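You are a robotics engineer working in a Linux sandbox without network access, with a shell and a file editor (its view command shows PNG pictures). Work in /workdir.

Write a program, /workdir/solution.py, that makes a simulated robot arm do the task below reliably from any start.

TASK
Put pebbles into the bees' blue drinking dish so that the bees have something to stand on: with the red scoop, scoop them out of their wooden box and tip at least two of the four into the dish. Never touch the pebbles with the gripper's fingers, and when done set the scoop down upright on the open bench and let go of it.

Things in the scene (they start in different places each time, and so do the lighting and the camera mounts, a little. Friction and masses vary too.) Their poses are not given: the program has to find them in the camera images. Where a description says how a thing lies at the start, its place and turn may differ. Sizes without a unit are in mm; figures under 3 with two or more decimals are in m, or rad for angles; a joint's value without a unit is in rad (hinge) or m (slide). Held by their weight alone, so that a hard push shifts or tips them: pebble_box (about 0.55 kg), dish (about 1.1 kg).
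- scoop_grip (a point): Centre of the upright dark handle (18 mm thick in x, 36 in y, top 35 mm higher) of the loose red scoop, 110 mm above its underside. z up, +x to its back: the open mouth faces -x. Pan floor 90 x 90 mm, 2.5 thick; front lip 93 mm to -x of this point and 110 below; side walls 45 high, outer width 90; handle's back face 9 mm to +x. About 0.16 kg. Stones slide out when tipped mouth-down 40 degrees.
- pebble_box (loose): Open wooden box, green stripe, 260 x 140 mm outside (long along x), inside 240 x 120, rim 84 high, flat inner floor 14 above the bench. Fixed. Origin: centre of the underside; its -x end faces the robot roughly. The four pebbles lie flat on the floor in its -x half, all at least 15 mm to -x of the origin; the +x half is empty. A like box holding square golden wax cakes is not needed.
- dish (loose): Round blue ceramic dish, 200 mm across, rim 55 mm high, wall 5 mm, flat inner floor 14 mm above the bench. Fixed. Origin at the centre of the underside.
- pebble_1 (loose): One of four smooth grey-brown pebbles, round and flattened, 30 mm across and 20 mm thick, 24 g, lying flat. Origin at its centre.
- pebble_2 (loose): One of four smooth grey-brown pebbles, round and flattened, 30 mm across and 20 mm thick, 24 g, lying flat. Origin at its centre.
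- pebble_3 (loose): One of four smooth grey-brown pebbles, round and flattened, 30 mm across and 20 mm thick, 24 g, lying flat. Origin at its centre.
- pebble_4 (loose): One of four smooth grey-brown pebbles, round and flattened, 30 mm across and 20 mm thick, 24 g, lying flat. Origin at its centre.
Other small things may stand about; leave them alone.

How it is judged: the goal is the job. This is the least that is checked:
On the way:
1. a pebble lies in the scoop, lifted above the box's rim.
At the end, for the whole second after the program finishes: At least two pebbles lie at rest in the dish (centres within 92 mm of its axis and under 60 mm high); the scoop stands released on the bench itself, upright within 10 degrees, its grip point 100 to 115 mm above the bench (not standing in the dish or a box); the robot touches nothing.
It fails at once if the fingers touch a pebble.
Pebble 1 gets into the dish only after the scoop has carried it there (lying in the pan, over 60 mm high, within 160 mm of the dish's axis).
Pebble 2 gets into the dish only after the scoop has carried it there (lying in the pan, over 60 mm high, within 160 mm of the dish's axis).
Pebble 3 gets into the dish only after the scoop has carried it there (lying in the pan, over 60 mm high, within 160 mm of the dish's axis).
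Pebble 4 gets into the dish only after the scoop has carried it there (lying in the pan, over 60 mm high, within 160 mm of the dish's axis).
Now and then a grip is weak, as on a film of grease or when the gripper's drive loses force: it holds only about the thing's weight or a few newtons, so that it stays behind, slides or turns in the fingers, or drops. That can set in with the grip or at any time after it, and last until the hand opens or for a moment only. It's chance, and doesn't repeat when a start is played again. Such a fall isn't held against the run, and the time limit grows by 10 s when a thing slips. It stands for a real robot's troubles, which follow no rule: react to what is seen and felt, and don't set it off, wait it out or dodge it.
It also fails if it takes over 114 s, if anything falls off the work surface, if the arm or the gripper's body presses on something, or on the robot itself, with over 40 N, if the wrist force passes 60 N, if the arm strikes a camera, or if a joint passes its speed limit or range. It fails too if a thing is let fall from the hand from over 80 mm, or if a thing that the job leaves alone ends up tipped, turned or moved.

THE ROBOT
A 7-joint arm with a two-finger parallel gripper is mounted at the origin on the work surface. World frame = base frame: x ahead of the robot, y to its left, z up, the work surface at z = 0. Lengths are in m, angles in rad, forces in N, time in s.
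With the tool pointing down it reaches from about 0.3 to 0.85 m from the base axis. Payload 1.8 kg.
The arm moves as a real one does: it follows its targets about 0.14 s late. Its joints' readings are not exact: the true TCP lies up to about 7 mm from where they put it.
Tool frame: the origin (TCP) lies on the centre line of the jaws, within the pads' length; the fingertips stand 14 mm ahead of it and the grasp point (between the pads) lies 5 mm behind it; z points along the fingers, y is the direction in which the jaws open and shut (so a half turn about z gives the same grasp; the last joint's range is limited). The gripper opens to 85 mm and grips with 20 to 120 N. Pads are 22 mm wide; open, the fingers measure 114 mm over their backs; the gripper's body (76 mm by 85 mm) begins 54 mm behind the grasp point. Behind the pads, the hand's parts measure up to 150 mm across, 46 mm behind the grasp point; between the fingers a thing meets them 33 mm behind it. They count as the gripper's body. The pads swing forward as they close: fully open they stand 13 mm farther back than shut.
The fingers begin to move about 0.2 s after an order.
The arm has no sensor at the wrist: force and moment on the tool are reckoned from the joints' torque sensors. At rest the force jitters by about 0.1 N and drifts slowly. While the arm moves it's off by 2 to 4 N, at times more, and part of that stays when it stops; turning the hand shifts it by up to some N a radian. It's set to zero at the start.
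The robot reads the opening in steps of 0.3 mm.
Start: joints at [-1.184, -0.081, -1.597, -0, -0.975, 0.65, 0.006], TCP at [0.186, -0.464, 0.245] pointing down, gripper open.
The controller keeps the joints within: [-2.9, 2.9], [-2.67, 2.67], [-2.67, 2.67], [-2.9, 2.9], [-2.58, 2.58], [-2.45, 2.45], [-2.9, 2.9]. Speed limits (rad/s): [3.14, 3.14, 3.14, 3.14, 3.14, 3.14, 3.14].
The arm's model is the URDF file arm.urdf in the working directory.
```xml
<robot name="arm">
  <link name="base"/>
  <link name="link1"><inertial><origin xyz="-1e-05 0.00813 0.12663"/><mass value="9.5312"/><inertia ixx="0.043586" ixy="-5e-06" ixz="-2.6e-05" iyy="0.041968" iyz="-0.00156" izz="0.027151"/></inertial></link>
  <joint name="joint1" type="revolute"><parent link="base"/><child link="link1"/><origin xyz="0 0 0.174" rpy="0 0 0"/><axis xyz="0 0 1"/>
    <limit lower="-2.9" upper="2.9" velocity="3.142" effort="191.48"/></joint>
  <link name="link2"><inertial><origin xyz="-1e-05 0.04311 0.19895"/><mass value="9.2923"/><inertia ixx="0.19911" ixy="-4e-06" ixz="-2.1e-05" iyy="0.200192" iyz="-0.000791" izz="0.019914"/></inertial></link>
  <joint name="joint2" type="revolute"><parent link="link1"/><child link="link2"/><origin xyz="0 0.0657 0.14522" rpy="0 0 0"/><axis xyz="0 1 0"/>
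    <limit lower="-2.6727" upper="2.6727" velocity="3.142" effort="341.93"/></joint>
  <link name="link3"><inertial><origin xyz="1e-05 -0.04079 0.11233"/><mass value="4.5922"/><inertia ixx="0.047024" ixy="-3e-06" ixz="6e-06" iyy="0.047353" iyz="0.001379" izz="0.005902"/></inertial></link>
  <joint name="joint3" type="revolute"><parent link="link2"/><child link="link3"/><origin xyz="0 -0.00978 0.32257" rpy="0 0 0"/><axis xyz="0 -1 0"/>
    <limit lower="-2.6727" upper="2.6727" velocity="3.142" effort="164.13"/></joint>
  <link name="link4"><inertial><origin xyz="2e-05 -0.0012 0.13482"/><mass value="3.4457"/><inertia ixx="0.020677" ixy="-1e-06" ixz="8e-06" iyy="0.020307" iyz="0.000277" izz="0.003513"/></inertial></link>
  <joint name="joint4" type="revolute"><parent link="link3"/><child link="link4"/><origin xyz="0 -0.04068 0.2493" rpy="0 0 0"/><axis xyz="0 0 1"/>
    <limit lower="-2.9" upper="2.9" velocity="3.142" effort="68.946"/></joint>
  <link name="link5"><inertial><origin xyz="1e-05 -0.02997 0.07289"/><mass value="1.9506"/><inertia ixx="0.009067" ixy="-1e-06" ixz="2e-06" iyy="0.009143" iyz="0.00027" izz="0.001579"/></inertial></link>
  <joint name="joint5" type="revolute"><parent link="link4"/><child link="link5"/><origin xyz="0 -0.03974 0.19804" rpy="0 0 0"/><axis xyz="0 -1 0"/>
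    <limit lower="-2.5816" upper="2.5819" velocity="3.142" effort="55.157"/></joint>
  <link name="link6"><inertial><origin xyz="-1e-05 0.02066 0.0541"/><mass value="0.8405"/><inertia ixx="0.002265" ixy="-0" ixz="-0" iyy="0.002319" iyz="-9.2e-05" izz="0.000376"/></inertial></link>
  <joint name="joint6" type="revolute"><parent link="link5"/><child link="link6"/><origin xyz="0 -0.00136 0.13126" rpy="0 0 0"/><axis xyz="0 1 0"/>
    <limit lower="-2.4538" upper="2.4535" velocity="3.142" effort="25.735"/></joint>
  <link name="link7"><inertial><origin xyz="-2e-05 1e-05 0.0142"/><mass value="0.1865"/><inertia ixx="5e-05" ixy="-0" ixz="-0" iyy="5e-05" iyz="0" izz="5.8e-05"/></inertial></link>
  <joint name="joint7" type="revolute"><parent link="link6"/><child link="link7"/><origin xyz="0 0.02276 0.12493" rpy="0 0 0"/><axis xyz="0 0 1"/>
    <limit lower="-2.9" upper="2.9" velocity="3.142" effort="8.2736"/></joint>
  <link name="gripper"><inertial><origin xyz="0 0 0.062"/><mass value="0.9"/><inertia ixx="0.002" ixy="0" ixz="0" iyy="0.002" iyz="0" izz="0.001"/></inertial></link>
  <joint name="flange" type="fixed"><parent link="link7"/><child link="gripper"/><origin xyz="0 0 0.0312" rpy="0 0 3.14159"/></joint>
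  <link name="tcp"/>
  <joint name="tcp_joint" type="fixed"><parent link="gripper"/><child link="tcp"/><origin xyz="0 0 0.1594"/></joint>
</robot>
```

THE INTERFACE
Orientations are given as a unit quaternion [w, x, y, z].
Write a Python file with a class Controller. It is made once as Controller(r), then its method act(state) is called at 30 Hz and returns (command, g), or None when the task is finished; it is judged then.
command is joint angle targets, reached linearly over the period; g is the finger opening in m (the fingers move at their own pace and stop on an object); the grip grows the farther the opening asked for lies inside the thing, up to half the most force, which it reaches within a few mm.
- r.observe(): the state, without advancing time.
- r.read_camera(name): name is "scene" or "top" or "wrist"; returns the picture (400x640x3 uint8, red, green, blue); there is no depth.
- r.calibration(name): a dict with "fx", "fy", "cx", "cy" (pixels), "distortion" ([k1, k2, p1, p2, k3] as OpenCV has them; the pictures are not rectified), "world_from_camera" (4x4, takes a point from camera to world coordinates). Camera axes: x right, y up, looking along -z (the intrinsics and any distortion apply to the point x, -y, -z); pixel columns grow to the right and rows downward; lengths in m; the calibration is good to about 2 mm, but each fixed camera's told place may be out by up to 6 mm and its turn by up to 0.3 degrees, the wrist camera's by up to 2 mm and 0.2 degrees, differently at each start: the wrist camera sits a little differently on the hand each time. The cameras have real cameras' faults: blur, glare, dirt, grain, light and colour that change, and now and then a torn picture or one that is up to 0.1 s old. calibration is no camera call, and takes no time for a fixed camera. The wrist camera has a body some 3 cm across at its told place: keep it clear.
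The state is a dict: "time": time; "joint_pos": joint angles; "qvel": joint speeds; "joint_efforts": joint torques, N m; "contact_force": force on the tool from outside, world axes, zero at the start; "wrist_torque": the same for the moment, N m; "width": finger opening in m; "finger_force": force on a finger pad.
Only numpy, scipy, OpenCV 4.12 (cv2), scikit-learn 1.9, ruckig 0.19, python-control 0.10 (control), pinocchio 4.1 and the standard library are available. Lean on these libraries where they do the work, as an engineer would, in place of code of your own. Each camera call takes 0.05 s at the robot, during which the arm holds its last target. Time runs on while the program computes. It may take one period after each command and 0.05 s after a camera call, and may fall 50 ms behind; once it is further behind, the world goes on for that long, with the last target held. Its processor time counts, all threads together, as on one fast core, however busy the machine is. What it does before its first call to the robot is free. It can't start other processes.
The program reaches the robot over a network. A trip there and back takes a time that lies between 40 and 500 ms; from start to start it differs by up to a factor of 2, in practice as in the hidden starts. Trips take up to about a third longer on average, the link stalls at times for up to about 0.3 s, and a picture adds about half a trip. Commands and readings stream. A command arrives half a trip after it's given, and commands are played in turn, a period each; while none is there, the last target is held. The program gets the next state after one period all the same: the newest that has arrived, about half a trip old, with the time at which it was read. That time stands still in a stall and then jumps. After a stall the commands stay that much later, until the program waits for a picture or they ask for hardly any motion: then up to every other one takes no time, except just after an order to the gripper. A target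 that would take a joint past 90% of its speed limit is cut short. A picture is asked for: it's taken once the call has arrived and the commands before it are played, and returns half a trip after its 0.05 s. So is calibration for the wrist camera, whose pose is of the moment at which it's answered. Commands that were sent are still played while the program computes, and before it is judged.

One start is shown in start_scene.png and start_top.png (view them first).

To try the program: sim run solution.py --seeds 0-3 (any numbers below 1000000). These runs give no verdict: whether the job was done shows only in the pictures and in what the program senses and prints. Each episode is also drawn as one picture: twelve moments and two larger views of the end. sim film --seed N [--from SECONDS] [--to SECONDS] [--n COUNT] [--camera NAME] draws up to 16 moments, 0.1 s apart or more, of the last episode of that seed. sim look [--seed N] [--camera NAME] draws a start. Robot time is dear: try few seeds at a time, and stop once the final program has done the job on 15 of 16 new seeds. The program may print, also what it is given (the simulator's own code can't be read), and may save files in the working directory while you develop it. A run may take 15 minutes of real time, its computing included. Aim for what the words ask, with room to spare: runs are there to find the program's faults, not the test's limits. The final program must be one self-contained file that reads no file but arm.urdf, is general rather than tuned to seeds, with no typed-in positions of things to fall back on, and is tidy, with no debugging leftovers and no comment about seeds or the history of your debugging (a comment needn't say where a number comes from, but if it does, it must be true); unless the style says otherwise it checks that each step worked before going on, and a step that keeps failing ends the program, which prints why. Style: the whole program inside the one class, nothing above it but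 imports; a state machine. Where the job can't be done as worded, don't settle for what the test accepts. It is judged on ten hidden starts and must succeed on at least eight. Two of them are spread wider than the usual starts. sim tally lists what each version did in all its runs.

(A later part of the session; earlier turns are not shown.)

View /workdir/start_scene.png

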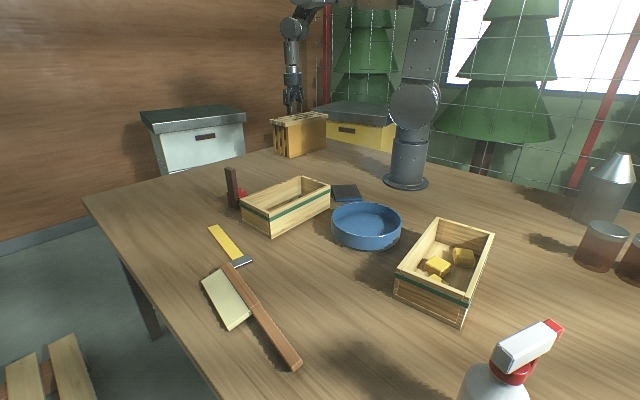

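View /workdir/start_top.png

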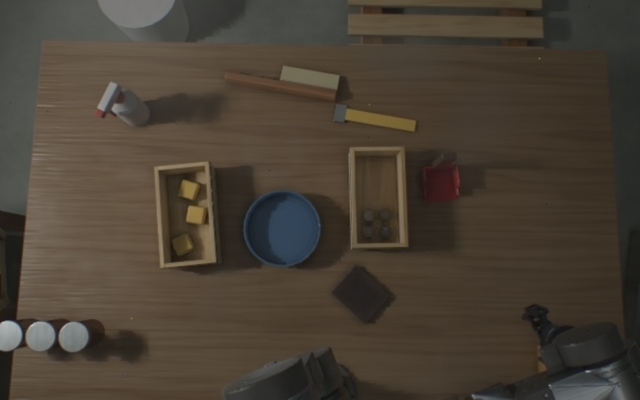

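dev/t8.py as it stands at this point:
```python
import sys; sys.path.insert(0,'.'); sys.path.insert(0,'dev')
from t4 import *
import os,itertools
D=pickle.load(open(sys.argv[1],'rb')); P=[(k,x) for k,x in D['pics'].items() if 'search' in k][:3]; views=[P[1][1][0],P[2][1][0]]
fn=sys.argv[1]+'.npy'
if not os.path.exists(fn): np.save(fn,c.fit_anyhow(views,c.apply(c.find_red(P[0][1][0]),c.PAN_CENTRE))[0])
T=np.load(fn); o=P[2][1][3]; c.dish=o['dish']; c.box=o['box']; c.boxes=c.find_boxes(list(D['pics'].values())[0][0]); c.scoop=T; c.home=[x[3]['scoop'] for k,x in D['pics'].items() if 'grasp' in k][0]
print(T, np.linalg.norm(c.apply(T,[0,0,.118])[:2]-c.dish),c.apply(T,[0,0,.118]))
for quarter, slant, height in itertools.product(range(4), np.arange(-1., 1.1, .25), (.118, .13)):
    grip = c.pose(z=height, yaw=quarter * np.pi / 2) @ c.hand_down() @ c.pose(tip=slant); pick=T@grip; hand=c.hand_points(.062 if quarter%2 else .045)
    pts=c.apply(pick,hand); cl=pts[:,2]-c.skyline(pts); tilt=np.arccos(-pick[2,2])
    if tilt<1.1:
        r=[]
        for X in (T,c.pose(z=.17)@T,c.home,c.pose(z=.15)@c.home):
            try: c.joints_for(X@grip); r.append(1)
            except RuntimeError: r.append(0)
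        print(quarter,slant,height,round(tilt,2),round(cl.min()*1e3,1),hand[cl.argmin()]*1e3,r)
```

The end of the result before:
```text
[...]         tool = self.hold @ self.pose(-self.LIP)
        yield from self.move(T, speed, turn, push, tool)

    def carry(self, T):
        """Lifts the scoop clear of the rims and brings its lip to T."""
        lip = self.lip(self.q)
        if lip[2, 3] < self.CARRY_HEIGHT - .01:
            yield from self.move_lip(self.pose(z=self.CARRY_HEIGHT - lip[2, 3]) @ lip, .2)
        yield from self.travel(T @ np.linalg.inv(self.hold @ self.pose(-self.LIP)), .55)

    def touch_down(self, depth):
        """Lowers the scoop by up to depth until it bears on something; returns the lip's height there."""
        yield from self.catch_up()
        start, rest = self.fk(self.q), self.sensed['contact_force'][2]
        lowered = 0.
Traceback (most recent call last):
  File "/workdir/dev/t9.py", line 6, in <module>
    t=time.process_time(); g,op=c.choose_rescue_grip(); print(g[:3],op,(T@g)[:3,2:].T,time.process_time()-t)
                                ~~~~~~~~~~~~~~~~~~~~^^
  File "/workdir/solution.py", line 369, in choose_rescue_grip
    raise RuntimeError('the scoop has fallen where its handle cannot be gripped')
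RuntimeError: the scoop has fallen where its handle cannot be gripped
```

```bash
cd /workdir; wc -l solution.py; grep -o "    def [a-z_]*" solution.py | sort | uniq -d; sed -n '420,$p' solution.py; sed -i 's/(.118, .13)):/(.118,.1,.082)):/; s/np.arange(-1., 1.1, .25)/np.arange(-1.25,1.3,.25)/; s/@ c.pose(tip=slant);/@ c.pose(tip=slant)@c.pose(z=-.011);/; s/,r)$/,r,round(min(c.apply(c.home@grip,hand)[:,2]-c.skyline(c.apply(c.home@grip,hand)))*1e3))/' dev/t8.py; python dev/t8.py data/r_1799221720.4.pkl
```

```text
884 solution.py
    def score
        lowered = 0.
        for _ in range(round((depth / .003 + 1) / self.DT)):
            if self.sensed['contact_force'][2] - rest > 4:
                return self.lip(self.sensed['joint_pos'])[2, 3]
            # The readings come late, so the target is kept on a short leash.
            reached = start[2, 3] - self.fk(self.sensed['joint_pos'])[2, 3]
            lowered = min(lowered + .007 * self.DT, max(lowered, reached + .003), depth)
            self.q = self.ik(self.pose(z=-lowered) @ start, self.q)
            yield
        return None

    def set_down(self, place, doubt=.008):
        """Stands the scoop with its lip at place and lets go; its height in the hand is known to within doubt."""
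        yield from self.move_lip(self.pose(z=doubt) @ place, .15)
        height = yield from self.touch_down(2 * doubt)
        if height is None:
            self.report('no support felt under the scoop')
        else:
            yield from self.move_lip(self.pose(z=height - place[2, 3]) @ place, .02)
        self.scoop = place @ self.pose(self.LIP)
        yield from self.release()

    def close(self):
        self.opening = 0.
        yield from self.wait(.7)
        yield from self.wait(1.5, lambda: self.sensed['finger_force'] > 5 or self.sensed['width'] < .01)

    def release(self):
        self.hold, self.opening = None, self.OPEN
        yield from self.wait(.4)
        yield from self.wait(2., lambda: self.sensed['width'] > self.OPEN - .015)
        yield from self.move(self.fk(self.q) @ self.pose(z=-.075), .2)

    def check_hold(self):
        """Looks at the scoop in the hand and counts its load. False if it has slipped or the grip is weak."""
        for _ in range(2):
            view = yield from self.look()
            expected = view['hand'] @ self.hold
            scoop, quality = self.align(expected, (.0015, .002, .003, .02, 0, 0),
                                        self.scoop_score(view, expected, 4), (0, 0, .11), 15)
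            other, other_quality = self.fit_scoop(view, expected @ self.pose(z=-.012),
                                                  (.003, .014, .026, .35, 0, 0))
            pan = self.corners(self.PAN[0])
            shift = np.linalg.norm(self.apply(other, pan) - self.apply(expected, pan), axis=1).max()
            slipped = other_quality > quality + .2 and shift > .006
            if not slipped and quality > .7:
                break
        if slipped:
            self.report(f'the scoop has slipped by {shift * 1000:.0f} mm')
            scoop, self.hold = other, np.linalg.inv(view['hand']) @ other
        self.loaded = len(self.find_pebbles(view, scoop @ self.pose(-.052, 0, .0125), .036, .032))
        return not slipped and not self.grip_is_weak()

    # ---- motion

    def fk(self, q):
        pin.framesForwardKinematics(self.model, self.data, np.asarray(q, float))
        return self.data.oMf[self.tcp].homogeneous.copy()

    def ik(self, T, q):
        """Joint angles near q for the tool pose T; the spare freedom keeps the arm near its first posture."""
        weights = np.array([0, 1, 1, 1, 1, 1, 0])
        for n in range(200):
            now = self.fk(q)
            error = np.r_[T[:3, 3] - now[:3, 3], pin.log3(T[:3, :3] @ now[:3, :3].T)]
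            J = pin.computeFrameJacobian(self.model, self.data, q, self.tcp, pin.LOCAL_WORLD_ALIGNED)
            spare = np.linalg.svd(J)[2][-1]
            step = J.T @ np.linalg.solve(J @ J.T + 1e-5 * np.eye(6), error)
            step += .4 * .97 ** n * spare * (spare @ (weights * (self.posture - q)))
            q = q + step * min(1, .2 / (abs(step).max() + 1e-12))
            if abs(step).max() < 2e-5:
                break
        if np.linalg.norm(error) > 1e-3 or (abs(q) > self.model.upperPositionLimit - .03).any():
            raise RuntimeError(f'the arm cannot reach {T[:3, 3].round(3)}')
        return q

    def progress(self, rate, push):
        """A jerk-limited rise from 0 to 1, one value per period, within the given rate and acceleration."""
        goal = ruckig.InputParameter(1)
        goal.target_position = [1.]
        goal.max_velocity, goal.max_acceleration, goal.max_jerk = [min(rate, 20)], [min(push, 100)], [min(push, 100) * 8]
        path = ruckig.Trajectory(1)
        ruckig.Ruckig(1).calculate(goal, path)
        n = int(np.ceil(path.duration / self.DT))
        return [path.at_time(path.duration * (i + 1) / n)[0][0] for i in range(n)]

    def move(self, T, speed, turn=.8, push=.6, tool=np.eye(4)):
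        """Moves a frame fixed to the hand (tool) in a straight line to T."""
        start, back = self.fk(self.q) @ tool, np.linalg.inv(tool)
        shift, twist = T[:3, 3] - start[:3, 3], pin.log3(start[:3, :3].T @ T[:3, :3])
        length, angle = np.linalg.norm(shift) + 1e-9, np.linalg.norm(twist) + 1e-9
        for u in self.progress(min(speed / length, turn / angle), min(push / length, 2 / angle)):
            way = pin.SE3(start[:3, :3] @ pin.exp3(u * twist), start[:3, 3] + u * shift).homogeneous
            self.q = self.ik(way @ back, self.q)
            yield

    def joints_for(self, T):
        seed = self.posture.copy()
        seed[0] = np.arctan2(T[1, 3], T[0, 3])
        upright = Rotation.align_vectors([0, 0, -1], T[:3, 2])[0].as_matrix() @ T[:3, :3]
        seed[6] = self.wrap(seed[0] - self.heading(upright))
        return self.ik(T, seed)

    def travel(self, T, speed=1.):
        """Swings the hand to T in joint space, above everything on the bench; speed is the first joint's."""
        start, change = self.q, self.joints_for(T) - self.q
        span = abs(change * [1, 1.2, 1, .7, .7, .7, .5]).max() + 1e-9
        for u in self.progress(speed / span, 2 * speed / span):
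            self.q = start + u * change
            yield

    def park(self):
        """Takes the empty hand out of the top camera's view."""
        yield from self.rise(.3)
        self.opening = .085
        yield from self.travel(self.pose(z=.05) @ self.fk(self.posture))
        yield from self.wait(.2)

    def rise(self, height, speed=.25):
        T = self.fk(self.q)
        if T[2, 3] < height - .002:
            yield from self.move(self.pose(z=height - T[2, 3]) @ T, speed)

    def wait(self, seconds, until=lambda: False):
        for _ in range(round(seconds / self.DT)):
            if until():
                return
            yield

    def catch_up(self):
        """Waits until the readings show the arm at rest near its target."""
        def arrived():
            miss = self.fk(self.sensed['joint_pos'])[:3, 3] - self.fk(self.q)[:3, 3]
            return np.linalg.norm(miss) < .015 and abs(miss[2]) < .002 and abs(self.sensed['qvel']).max() < .015
        yield from self.wait(.2)
        yield from self.wait(1.2, arrived)

    # ---- looking

    def look(self):
        """A wrist picture with the arm at rest."""
        yield from self.wait(.3)
        image = self.robot.read_camera('wrist')
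        self.sensed = self.robot.observe()
        hand = self.fk(self.sensed['joint_pos'])
        self.view = dict(self.lens, image=image, hand=hand, width=self.sensed['width'],
                         world_from_camera=hand @ self.mount)
        return self.view

    def look_from_top(self):
        """The median of three pictures, which removes a torn one."""
        image = np.median([self.robot.read_camera('top') for _ in range(3)], axis=0).astype(np.uint8)
        return dict(self.robot.calibration('top'), image=image)

    def sight_scoop(self):
        """The placement of the scoop standing upright near where it is expected, or None."""
        self.side = self.choose_side(self.scoop, self.box)
        yield from self.rise(self.scoop[2, 3] + .19)
        for x, y in ((-.02, -.05), (-.05, -.02)):
            yield from self.travel(self.scoop @ self.pose(x, y * self.side, .21) @ self.hand_down())
            view = yield from self.look()
            scoop, quality = self.fit_standing(view, self.scoop)
            if quality > 1.05:
                return scoop
        self.report('the scoop is not standing where it was expected')
        return None

    def pebbles_in_box(self, view, box):
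        """The pebbles in the box's near half, in the box's frame."""
        pebbles = self.find_pebbles(view, box @ self.pose(-.06, 0, self.FLOOR + .01), .05, .048, .26)
        return self.apply(np.linalg.inv(box), pebbles)

    def workspace(self, view, height, step, yaw=0.):
        """The picture resampled on a level plane in front of the robot, and which cells are within reach."""
        image, points = self.rectify(view, self.pose(.5, 0, height, yaw), .55, .65, step)
        radius = np.hypot(points[..., 0], points[..., 1])
        return image, points, (radius > .25) & (radius < .85) & (points[..., 0] > .2)

    def find_boxes(self, view):
        """Bright rectangular rims of the box's size, the one with the least yellow contents first."""
        step, found = .003, []
        for yaw in np.radians(np.arange(-60, 61, 4)):
            image, points, reach = self.workspace(view, .084, step, yaw)
            light, sides = self.log_colour(cv2.cvtColor(image, cv2.COLOR_RGB2GRAY), .7), []
            for axis, offset, length in ((1, .065, .24), (0, .125, .12)):
                a, b = (np.clip(light - np.roll(light, k, axis), -.15, .15) for k in (3, -3))
                cells = round(length / step) | 1
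                line = cv2.blur(np.minimum(a, b) + (a + b) / 2, (1, cells) if axis else (cells, 1))
                sides += [np.roll(line, k * round(offset / step), axis) for k in (1, -1)]
            score = (np.mean(sides, 0) + np.min(sides, 0)) * reach
            for _ in range(2):
                _, peak, _, (column, row) = cv2.minMaxLoc(score)
                found.append((peak, self.pose(*points[row, column, :2], yaw=yaw)))
                cv2.circle(score, (column, row), round(.135 / step), 0, -1)
        boxes = []
        for peak, T in sorted(found, key=lambda item: -item[0]):
            if peak > .04 and all(np.linalg.norm(T[:2, 3] - other[:2, 3]) > .135 for other in boxes):
                boxes.append(T)

        def yellowness(T):
            r, g, b = cv2.split(self.log_colour(self.rectify(view, T @ self.pose(z=.03), .11, .045, step)[0], 1.2))
            return np.percentile((r + g) / 2 - b, [6, 50, 92]).sum()
        return sorted(boxes[:2], key=yellowness)

    def find_red(self, view):
        """A first guess at the scoop's placement, from the reddest patch of its size."""
        image, points, reach = self.workspace(view, .025, .003)
        _, peak, _, (column, row) = cv2.minMaxLoc(cv2.blur(self.redness(image), (29, 29)) * reach)
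        return self.pose(*points[row, column, :2]) @ self.pose(.048) if peak > .25 else None

    def find_dish(self, view):
        image, points, reach = self.workspace(view, .04, .003)
        r, _, b = cv2.split(self.log_colour(image))
        blue = b - r - np.median((b - r)[reach])
        blue = np.clip(2 * blue / max(np.percentile(blue[reach], 98.5), .15) - .5, 0, 1)
        disc = cv2.getStructuringElement(cv2.MORPH_ELLIPSE, (69, 69)).astype(np.float32)
        _, peak, _, (column, row) = cv2.minMaxLoc(cv2.filter2D(blue, -1, disc / disc.sum()) * reach)
        return points[row, column, :2] if peak > .4 else None

    def fit_standing(self, view, guess):
        """Fits an upright scoop near the guess."""
        guess = self.pose(*guess[:2, 3], self.ground(guess), self.heading(guess))
        return self.fit_scoop(view, guess, (.03, .03, 0, 0, 0, .8), self.PAN_CENTRE)

    def fit_anyhow(self, views, near):
        """Fits a scoop in any attitude, its pan near the given point, by thinning out a field of guesses."""
        def redness_at(placements):
            return sum(self.sample(red, self.project(view, placements[:, None, :3, 3]))[:, 0] for view, red in zip(views, reds))

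        def improve(T, slack, span, rounds):
            scores = [self.scoop_score(view, T, span) for view in views]
            return self.align(T, slack, lambda P: np.mean([score(P) for score in scores], 0), self.PAN_CENTRE, rounds)

        reds = [cv2.GaussianBlur(self.redness(view['image']), (0, 0), 25) for view in views]
        centre, _ = self.align(self.pose(*near[:2], .07), (.05, .05, .05, 0, 0, 0), redness_at)
        attitudes = [(0, pitch) for pitch in (0, .6, 1.2, 1.7, -.7, -1.4, -2.1)]
        attitudes += [(roll, 0) for roll in (.6, 1.2, 1.8, -.6, -1.2, -1.8)]
        field = []
        for roll, pitch in attitudes:
            for yaw in np.arange(12) * np.pi / 6:
                T = centre.copy()
                T[:3, :3] = Rotation.from_euler('ZYX', [yaw, pitch, roll]).as_matrix()
                field.append((T @ self.pose(*-self.PAN_CENTRE), 0))
        for keep, shift, turn, span, rounds in ((len(field), .015, .25, 14, 3), (32, .02, .3, 10, 12), (12, .02, .3, 8, 25),
                                                (5, .01, .15, 6, 30), (2, .004, .06, 4, 30)):
            field = [improve(T, (shift,) * 3 + (turn,) * 3, span, rounds) for T, _ in field[:keep]]
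            field.sort(key=lambda fit: -fit[1])
        return field[0]

    # ---- geometry

    @staticmethod
    def pose(x=0., y=0., z=0., yaw=0., tip=0.):
        """A placement; a positive tip turns the -x side (the scoop's mouth) down."""
        T = np.eye(4)
        T[:3, :3] = Rotation.from_euler('ZY', [yaw, -tip]).as_matrix()
        T[:3, 3] = x, y, z
        return T

    @staticmethod
    def heading(T):
        return np.arctan2(T[1, 0], T[0, 0])

    @staticmethod
    def wrap(angle):
        return (angle + np.pi) % (2 * np.pi) - np.pi

    @staticmethod
    def apply(T, points):
        return np.asarray(points) @ T[..., :3, :3].swapaxes(-1, -2) + (T[:3, 3] if T.ndim == 2 else T[:, None, :3, 3])

    @staticmethod
    def corners(solid):
        return np.array([[solid[i][0], solid[j][1], solid[k][2]] for i in (0, 1) for j in (0, 1) for k in (0, 1)])

    @staticmethod
    def along(segments, step):
        """Evenly spaced points on line segments, and their directions."""
        points, tangents = [], []
        for a, b in np.array(segments, float):
            length = np.linalg.norm(b - a)
            n = round(length / step)
            points += [a + (b - a) * (i + .5) / n for i in range(n)]
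            tangents += [(b - a) / length] * n
        return np.array(points), np.array(tangents)

    def wireframe(self, solids):
        """Points on the convex edges of a union of solids, and the edges' directions."""
        points, tangents = self.along([(c[i], c[i | bit]) for c in map(self.corners, solids)
                                       for bit in (1, 2, 4) for i in range(8) if not i & bit], .005)
        low, high = np.array(solids).transpose(1, 0, 2)
        probes = points[:, None, None] + self.corners(((-.0004,) * 3, (.0004,) * 3))[:, None]
        convex = ((probes > low) & (probes < high)).all(3).any(2).sum(1) <= 2
        return points[convex], tangents[convex]

    def blocked(self, view, points, T, solids):
        """Which world points are hidden from the camera by solids placed at T."""
        inverse = np.linalg.inv(T)
        eye = self.apply(inverse, view['world_from_camera'][:3, 3])
        rays = self.apply(inverse, points) - eye + 1e-9
        low, high = np.array(solids).transpose(1, 0, 2)
        a, b = (low + .0003 - eye) / rays[..., None, :], (high - .0003 - eye) / rays[..., None, :]
        enter, leave = np.minimum(a, b).max(-1), np.maximum(a, b).min(-1)
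        return ((enter < leave) & (enter < 1) & (leave > 0)).any(-1)

    def visible(self, view, points):
        """Which world points lie in the picture and clear of the fingers."""
        pixels = self.project(view, points)
        seen = ((pixels > 4) & (pixels < np.array(view['image'].shape[1::-1]) - 5)).all(-1)
        if 'hand' in view:
            gap = view['width'] / 2
            fingers = [((-x, min(s * gap, s * y), z0), (x, max(s * gap, s * y), z1)) for s in (1, -1)
                       for x, y, z0, z1 in ((.012, gap + .013, -.03, .016), (.014, .07, -.1, -.031))]
            seen &= ~self.blocked(view, points, view['hand'], fingers)
        return seen

    # ---- pictures

    @staticmethod
    def project(view, points):
        T = view['world_from_camera']
        p = (points - T[:3, 3]) @ T[:3, :3]
        x, y = -p[..., 0] / p[..., 2], p[..., 1] / p[..., 2]
        k1, k2, p1, p2, k3 = view['distortion']
        r2 = x * x + y * y
        gain = 1 + r2 * (k1 + r2 * (k2 + r2 * k3))
        u = x * gain + 2 * p1 * x * y + p2 * (r2 + 2 * x * x)
        v = y * gain + 2 * p2 * x * y + p1 * (r2 + 2 * y * y)
        return np.stack([u * view['fx'] + view['cx'], v * view['fy'] + view['cy']], -1)

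    @staticmethod
    def sample(image, pixels):
        return cv2.remap(image, pixels.astype(np.float32), None, cv2.INTER_LINEAR, borderMode=cv2.BORDER_REPLICATE)

    @staticmethod
    def log_colour(image, blur=.8):
        return np.log(cv2.GaussianBlur(image.astype(np.float32), (0, 0), blur) + 12)

    def redness(self, image):
        """Near 1 on the scoop's red and near 0 on wood, whatever the exposure."""
        r, g, b = cv2.split(self.log_colour(image))
        red = r + .7 * np.minimum(r, b) - 1.7 * g
        return np.tanh(np.maximum(red - np.median(red[g > np.percentile(g, 30)]), 0) / .35)

    def rectify(self, view, T, half_x, half_y, step):
        """The picture resampled on the xy plane of T (rows along x), and each cell's world point."""
        x, y = np.meshgrid(np.arange(-half_x, half_x + step / 2, step),
                           np.arange(-half_y, half_y + step / 2, step), indexing='ij')
        points = self.apply(T, np.dstack([x, y, 0 * x]))
        return self.sample(view['image'], self.project(view, points)), points

    def edge_pixels(self, view, T, points, tangents):
        """Where edge points fall in the picture, and the edges' normals there."""
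        pixels = self.project(view, self.apply(T, points))
        t = self.project(view, self.apply(T, points + tangents * .001)) - pixels
        return pixels, t[..., ::-1] * [1, -1] / (np.hypot(t[..., :1], t[..., 1:]) + 1e-9)

    def align(self, T, slack, score, pivot=(0, 0, 0), rounds=30):
        """The best-scoring placement within slack (shifts, then turns about the pivot) of T, and its score."""
        slack = np.array(slack, float)
        free = slack > 0

        def placed(x):
            twist = np.zeros((x.shape[1], 6))
            twist[:, free] = x.T
            D = np.tile(np.eye(4), (len(twist), 1, 1))
            D[:, :3, :3] = Rotation.from_rotvec(twist[:, 3:]).as_matrix()
            D[:, :3, 3] = twist[:, :3] + pivot - D[:, :3, :3] @ np.array(pivot)
            return T @ D

        best = differential_evolution(lambda x: -score(placed(x)), [(-s, s) for s in slack[free]], x0=0 * slack[free],
                                      vectorized=True, updating='deferred', maxiter=rounds, popsize=16, tol=.002,
                                      mutation=(.3, .9), recombination=.8, polish=False, rng=0)
        return placed(best.x[:, None])[0], -best.fun

    def scoop_score(self, view, T, span):
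        """Scores placements near T by the red outline (sampled span pixels to each side) and by all edges in view."""
        points, tangents = self.edges
        world = self.apply(T, points)
        seen = self.visible(view, world) & ~self.blocked(view, world, T, self.SCOOP)
        seen = np.flatnonzero(seen)
        seen = seen[np.unique(np.round(self.project(view, world[seen]) / 3), axis=0, return_index=True)[1]]
        points, tangents = points[seen], tangents[seen]
        if len(points) < 20:
            return lambda placements: np.zeros(len(placements))
        mask = np.zeros(view['image'].shape[:2], np.float32)
        for solid in self.SCOOP:
            hull = cv2.convexHull(np.int32(self.project(view, self.apply(T, self.corners(solid))) * 16))
            cv2.fillConvexPoly(mask, hull, 1 if solid in self.PAN else .5, shift=4)
        pixels, n = self.edge_pixels(view, T, points, tangents)
        side = np.trunc(np.subtract(*self.sample(mask, np.stack([pixels + 1.5 * n, pixels - 1.5 * n]))) * 1.2)
        # A side wall seen from outside at a grazing angle mirrors the bench and does not look red.
        eye = self.apply(np.linalg.inv(T), view['world_from_camera'][:3, 3])
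        mirror = (.045 < abs(eye[1]) < .15) & (points[:, 1] * np.sign(eye[1]) > .044)
        rim = (side != 0) & ~mirror
        if 'red' not in view:
            colour = self.log_colour(view['image'])
            gx, gy = cv2.Sobel(colour, -1, 1, 0), cv2.Sobel(colour, -1, 0, 1)
            tensor = np.dstack([(gx * gx).sum(2), (gx * gy).sum(2), (gy * gy).sum(2)])
            energy = tensor[..., 0] + tensor[..., 2]
            view['edges'] = tensor / (cv2.GaussianBlur(energy, (0, 0), 2) + 4 * np.median(energy) + .01)[..., None]
            view['red'] = self.redness(view['image'])

        def score(placements):
            pixels, n = self.edge_pixels(view, placements, points, tangents)
            xx, xy, yy = cv2.split(self.sample(view['edges'], pixels))
            across = (xx - yy) * (n[..., 0] ** 2 - n[..., 1] ** 2) + 4 * xy * n[..., 0] * n[..., 1]
            total = 2 * np.tanh(across).mean(1)
            if rim.any():
                p, inward = pixels[:, rim], n[:, rim] * side[rim, None]
                total += np.mean([self.sample(view['red'], p + k * inward) - self.sample(view['red'], p - k * inward)
                                  for k in (span / 3, span)], (0, 2))
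            return total
        return score

    def fit_scoop(self, view, T, slack, pivot=(0, 0, .11)):
        T, _ = self.align(T, slack, self.scoop_score(view, T, 12), pivot, 20)
        fine = np.minimum(slack, (.004, .004, .006, .04, .04, .08))
        return self.align(T, fine, self.scoop_score(view, T, 4), pivot)

    def fit_box(self, view, T, slack, held=None):
        """Aligns the bright rim of the box; held is the placement of a scoop that may hide some of it."""
        loop = np.array([(1, 1), (-1, 1), (-1, -1), (1, -1), (1, 1)])
        outer, inner = (np.c_[ring, np.full(5, .084)] for ring in (loop * (.13, .07), loop[::-1] * (.12, .06)))
        points, tangents = self.along([*zip(outer, outer[1:]), *zip(inner, inner[1:])], .01)
        seen = self.visible(view, self.apply(T, points))
        if held is not None:
            seen &= ~self.blocked(view, self.apply(T, points), held, self.SCOOP)
        light = self.log_colour(view['image']).mean(2)

        def score(placements):
            pixels, n = self.edge_pixels(view, placements, points[seen], tangents[seen])
            return np.mean([np.tanh((self.sample(light, pixels + k * n) - self.sample(light, pixels - k * n)) / .15)
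                            for k in (1.2, 5)], (0, 2))
        return self.align(T, (slack, slack, 0, 0, 0, 4 * slack), score, rounds=40)

    def find_pebbles(self, view, T, half_x, half_y, least=.32):
        """World centres of the grey discs of a pebble's size on the plane of T."""
        step, margin = .00125, .02
        image, points = self.rectify(view, T, half_x + margin, half_y + margin, step)
        colour = self.log_colour(image)
        chroma = colour.max(2) - colour.min(2)
        gx, gy = cv2.Sobel(colour, -1, 1, 0), cv2.Sobel(colour, -1, 0, 1)
        floor = .1 + 1.5 * np.median(np.sqrt((gx * gx + gy * gy).sum(2)))
        rings, duller = [], []
        for angle in np.linspace(0, 2 * np.pi, 24, endpoint=False):
            c, s = np.float32([np.cos(angle), np.sin(angle)])

            def shifted(a, radius):
                return cv2.warpAffine(a, np.float32([[1, 0, -c * radius / step], [0, 1, -s * radius / step]]), a.shape[::-1])
            radial, around = np.linalg.norm(c * gx + s * gy, axis=2), np.linalg.norm(c * gy - s * gx, axis=2)
            edge = (radial - around) / (radial + around + floor)
            rings.append(np.maximum(shifted(edge, .0138), shifted(edge, .0152)))
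            duller.append(np.tanh((shifted(chroma, .018) - shifted(chroma, .010)) / .1))
        score = np.mean(rings, 0) * np.clip(np.mean(duller, 0) * 2.5, 0, 1)
        border = round(margin / step)
        score, points = score[border:-border, border:-border].copy(), points[border:-border, border:-border]
        found = []
        for _ in range(4):
            _, peak, _, (column, row) = cv2.minMaxLoc(score)
            if peak < least:
                break
            found.append(points[row, column])
            cv2.circle(score, (column, row), round(.021 / step), 0, -1)
        return np.reshape(found, (-1, 3))
[[ 0.01 -0.9   0.43  0.6 ]
 [ 0.    0.43  0.9   0.09]
 [-1.   -0.01  0.01  0.01]
 [ 0.    0.    0.    1.  ]] 0.6046067056451225 [0.65 0.19 0.01]
1 0.5 0.118 1.06 -82.7 [-14.    46.15   7.69] [0, 1, 0, 0] 112
1 0.5 0.1 1.06 -76.2 [-14.    53.08  -6.15] [1, 1, 0, 0] 94
1 0.5 0.082 1.06 -71.0 [-38.    40.61 -60.  ] [1, 1, 0, 0] 76
1 0.75 0.118 0.81 -80.0 [-14.    46.15   7.69] [1, 1, 0, 0] 110
1 0.75 0.1 0.81 -70.7 [-14.    53.08  -6.15] [1, 1, 0, 0] 92
1 0.75 0.082 0.81 -58.2 [-14.    62.31 -24.62] [1, 1, 0, 0] 74
1 1.0 0.118 0.56 -78.8 [-11.    42.67  12.  ] [1, 1, 0, 0] 96
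1 1.0 0.1 0.56 -65.3 [-14.    53.08  -6.15] [1, 1, 0, 0] 78
1 1.0 0.082 0.56 -46.0 [-14.    64.62 -29.23] [1, 1, 0, 0] 60
1 1.25 0.118 0.31 -76.4 [-11.    42.67  12.  ] [1, 1, 0, 0] 59
1 1.25 0.1 0.31 -55.9 [-14.    55.38 -10.77] [1, 1, 0, 0] 41
1 1.25 0.082 0.31 -25.5 [-14.    71.54 -43.08] [1, 1, 0, 0] 23
3 -1.25 0.118 0.31 -76.4 [ 11.   -42.67  12.  ] [1, 1, 0, 0] 104
3 -1.25 0.1 0.31 -55.9 [ 14.   -55.38 -10.77] [1, 1, 0, 0] 86
3 -1.25 0.082 0.31 -25.5 [ 14.   -71.54 -43.08] [1, 1, 0, 0] 68
3 -1.0 0.118 0.56 -78.8 [ 11.   -42.67  12.  ] [1, 1, 0, 1] 108
3 -1.0 0.1 0.56 -65.3 [ 14.   -53.08  -6.15] [1, 1, 0, 1] 90
3 -1.0 0.082 0.56 -46.0 [ 14.   -64.62 -29.23] [1, 1, 0, 1] 72
3 -0.75 0.118 0.81 -80.0 [ 14.   -46.15   7.69] [1, 1, 1, 1] 110
3 -0.75 0.1 0.81 -70.7 [ 14.   -53.08  -6.15] [1, 1, 1, 1] 92
3 -0.75 0.082 0.81 -58.2 [ 14.   -62.31 -24.62] [1, 1, 1, 1] 74
3 -0.5 0.118 1.06 -82.7 [ 14.   -46.15   7.69] [0, 1, 1, 1] 112
3 -0.5 0.1 1.06 -76.2 [ 14.   -53.08  -6.15] [1, 1, 1, 1] 94
3 -0.5 0.082 1.06 -71.0 [ 38.   -40.61 -60.  ] [1, 1, 1, 1] 76
```

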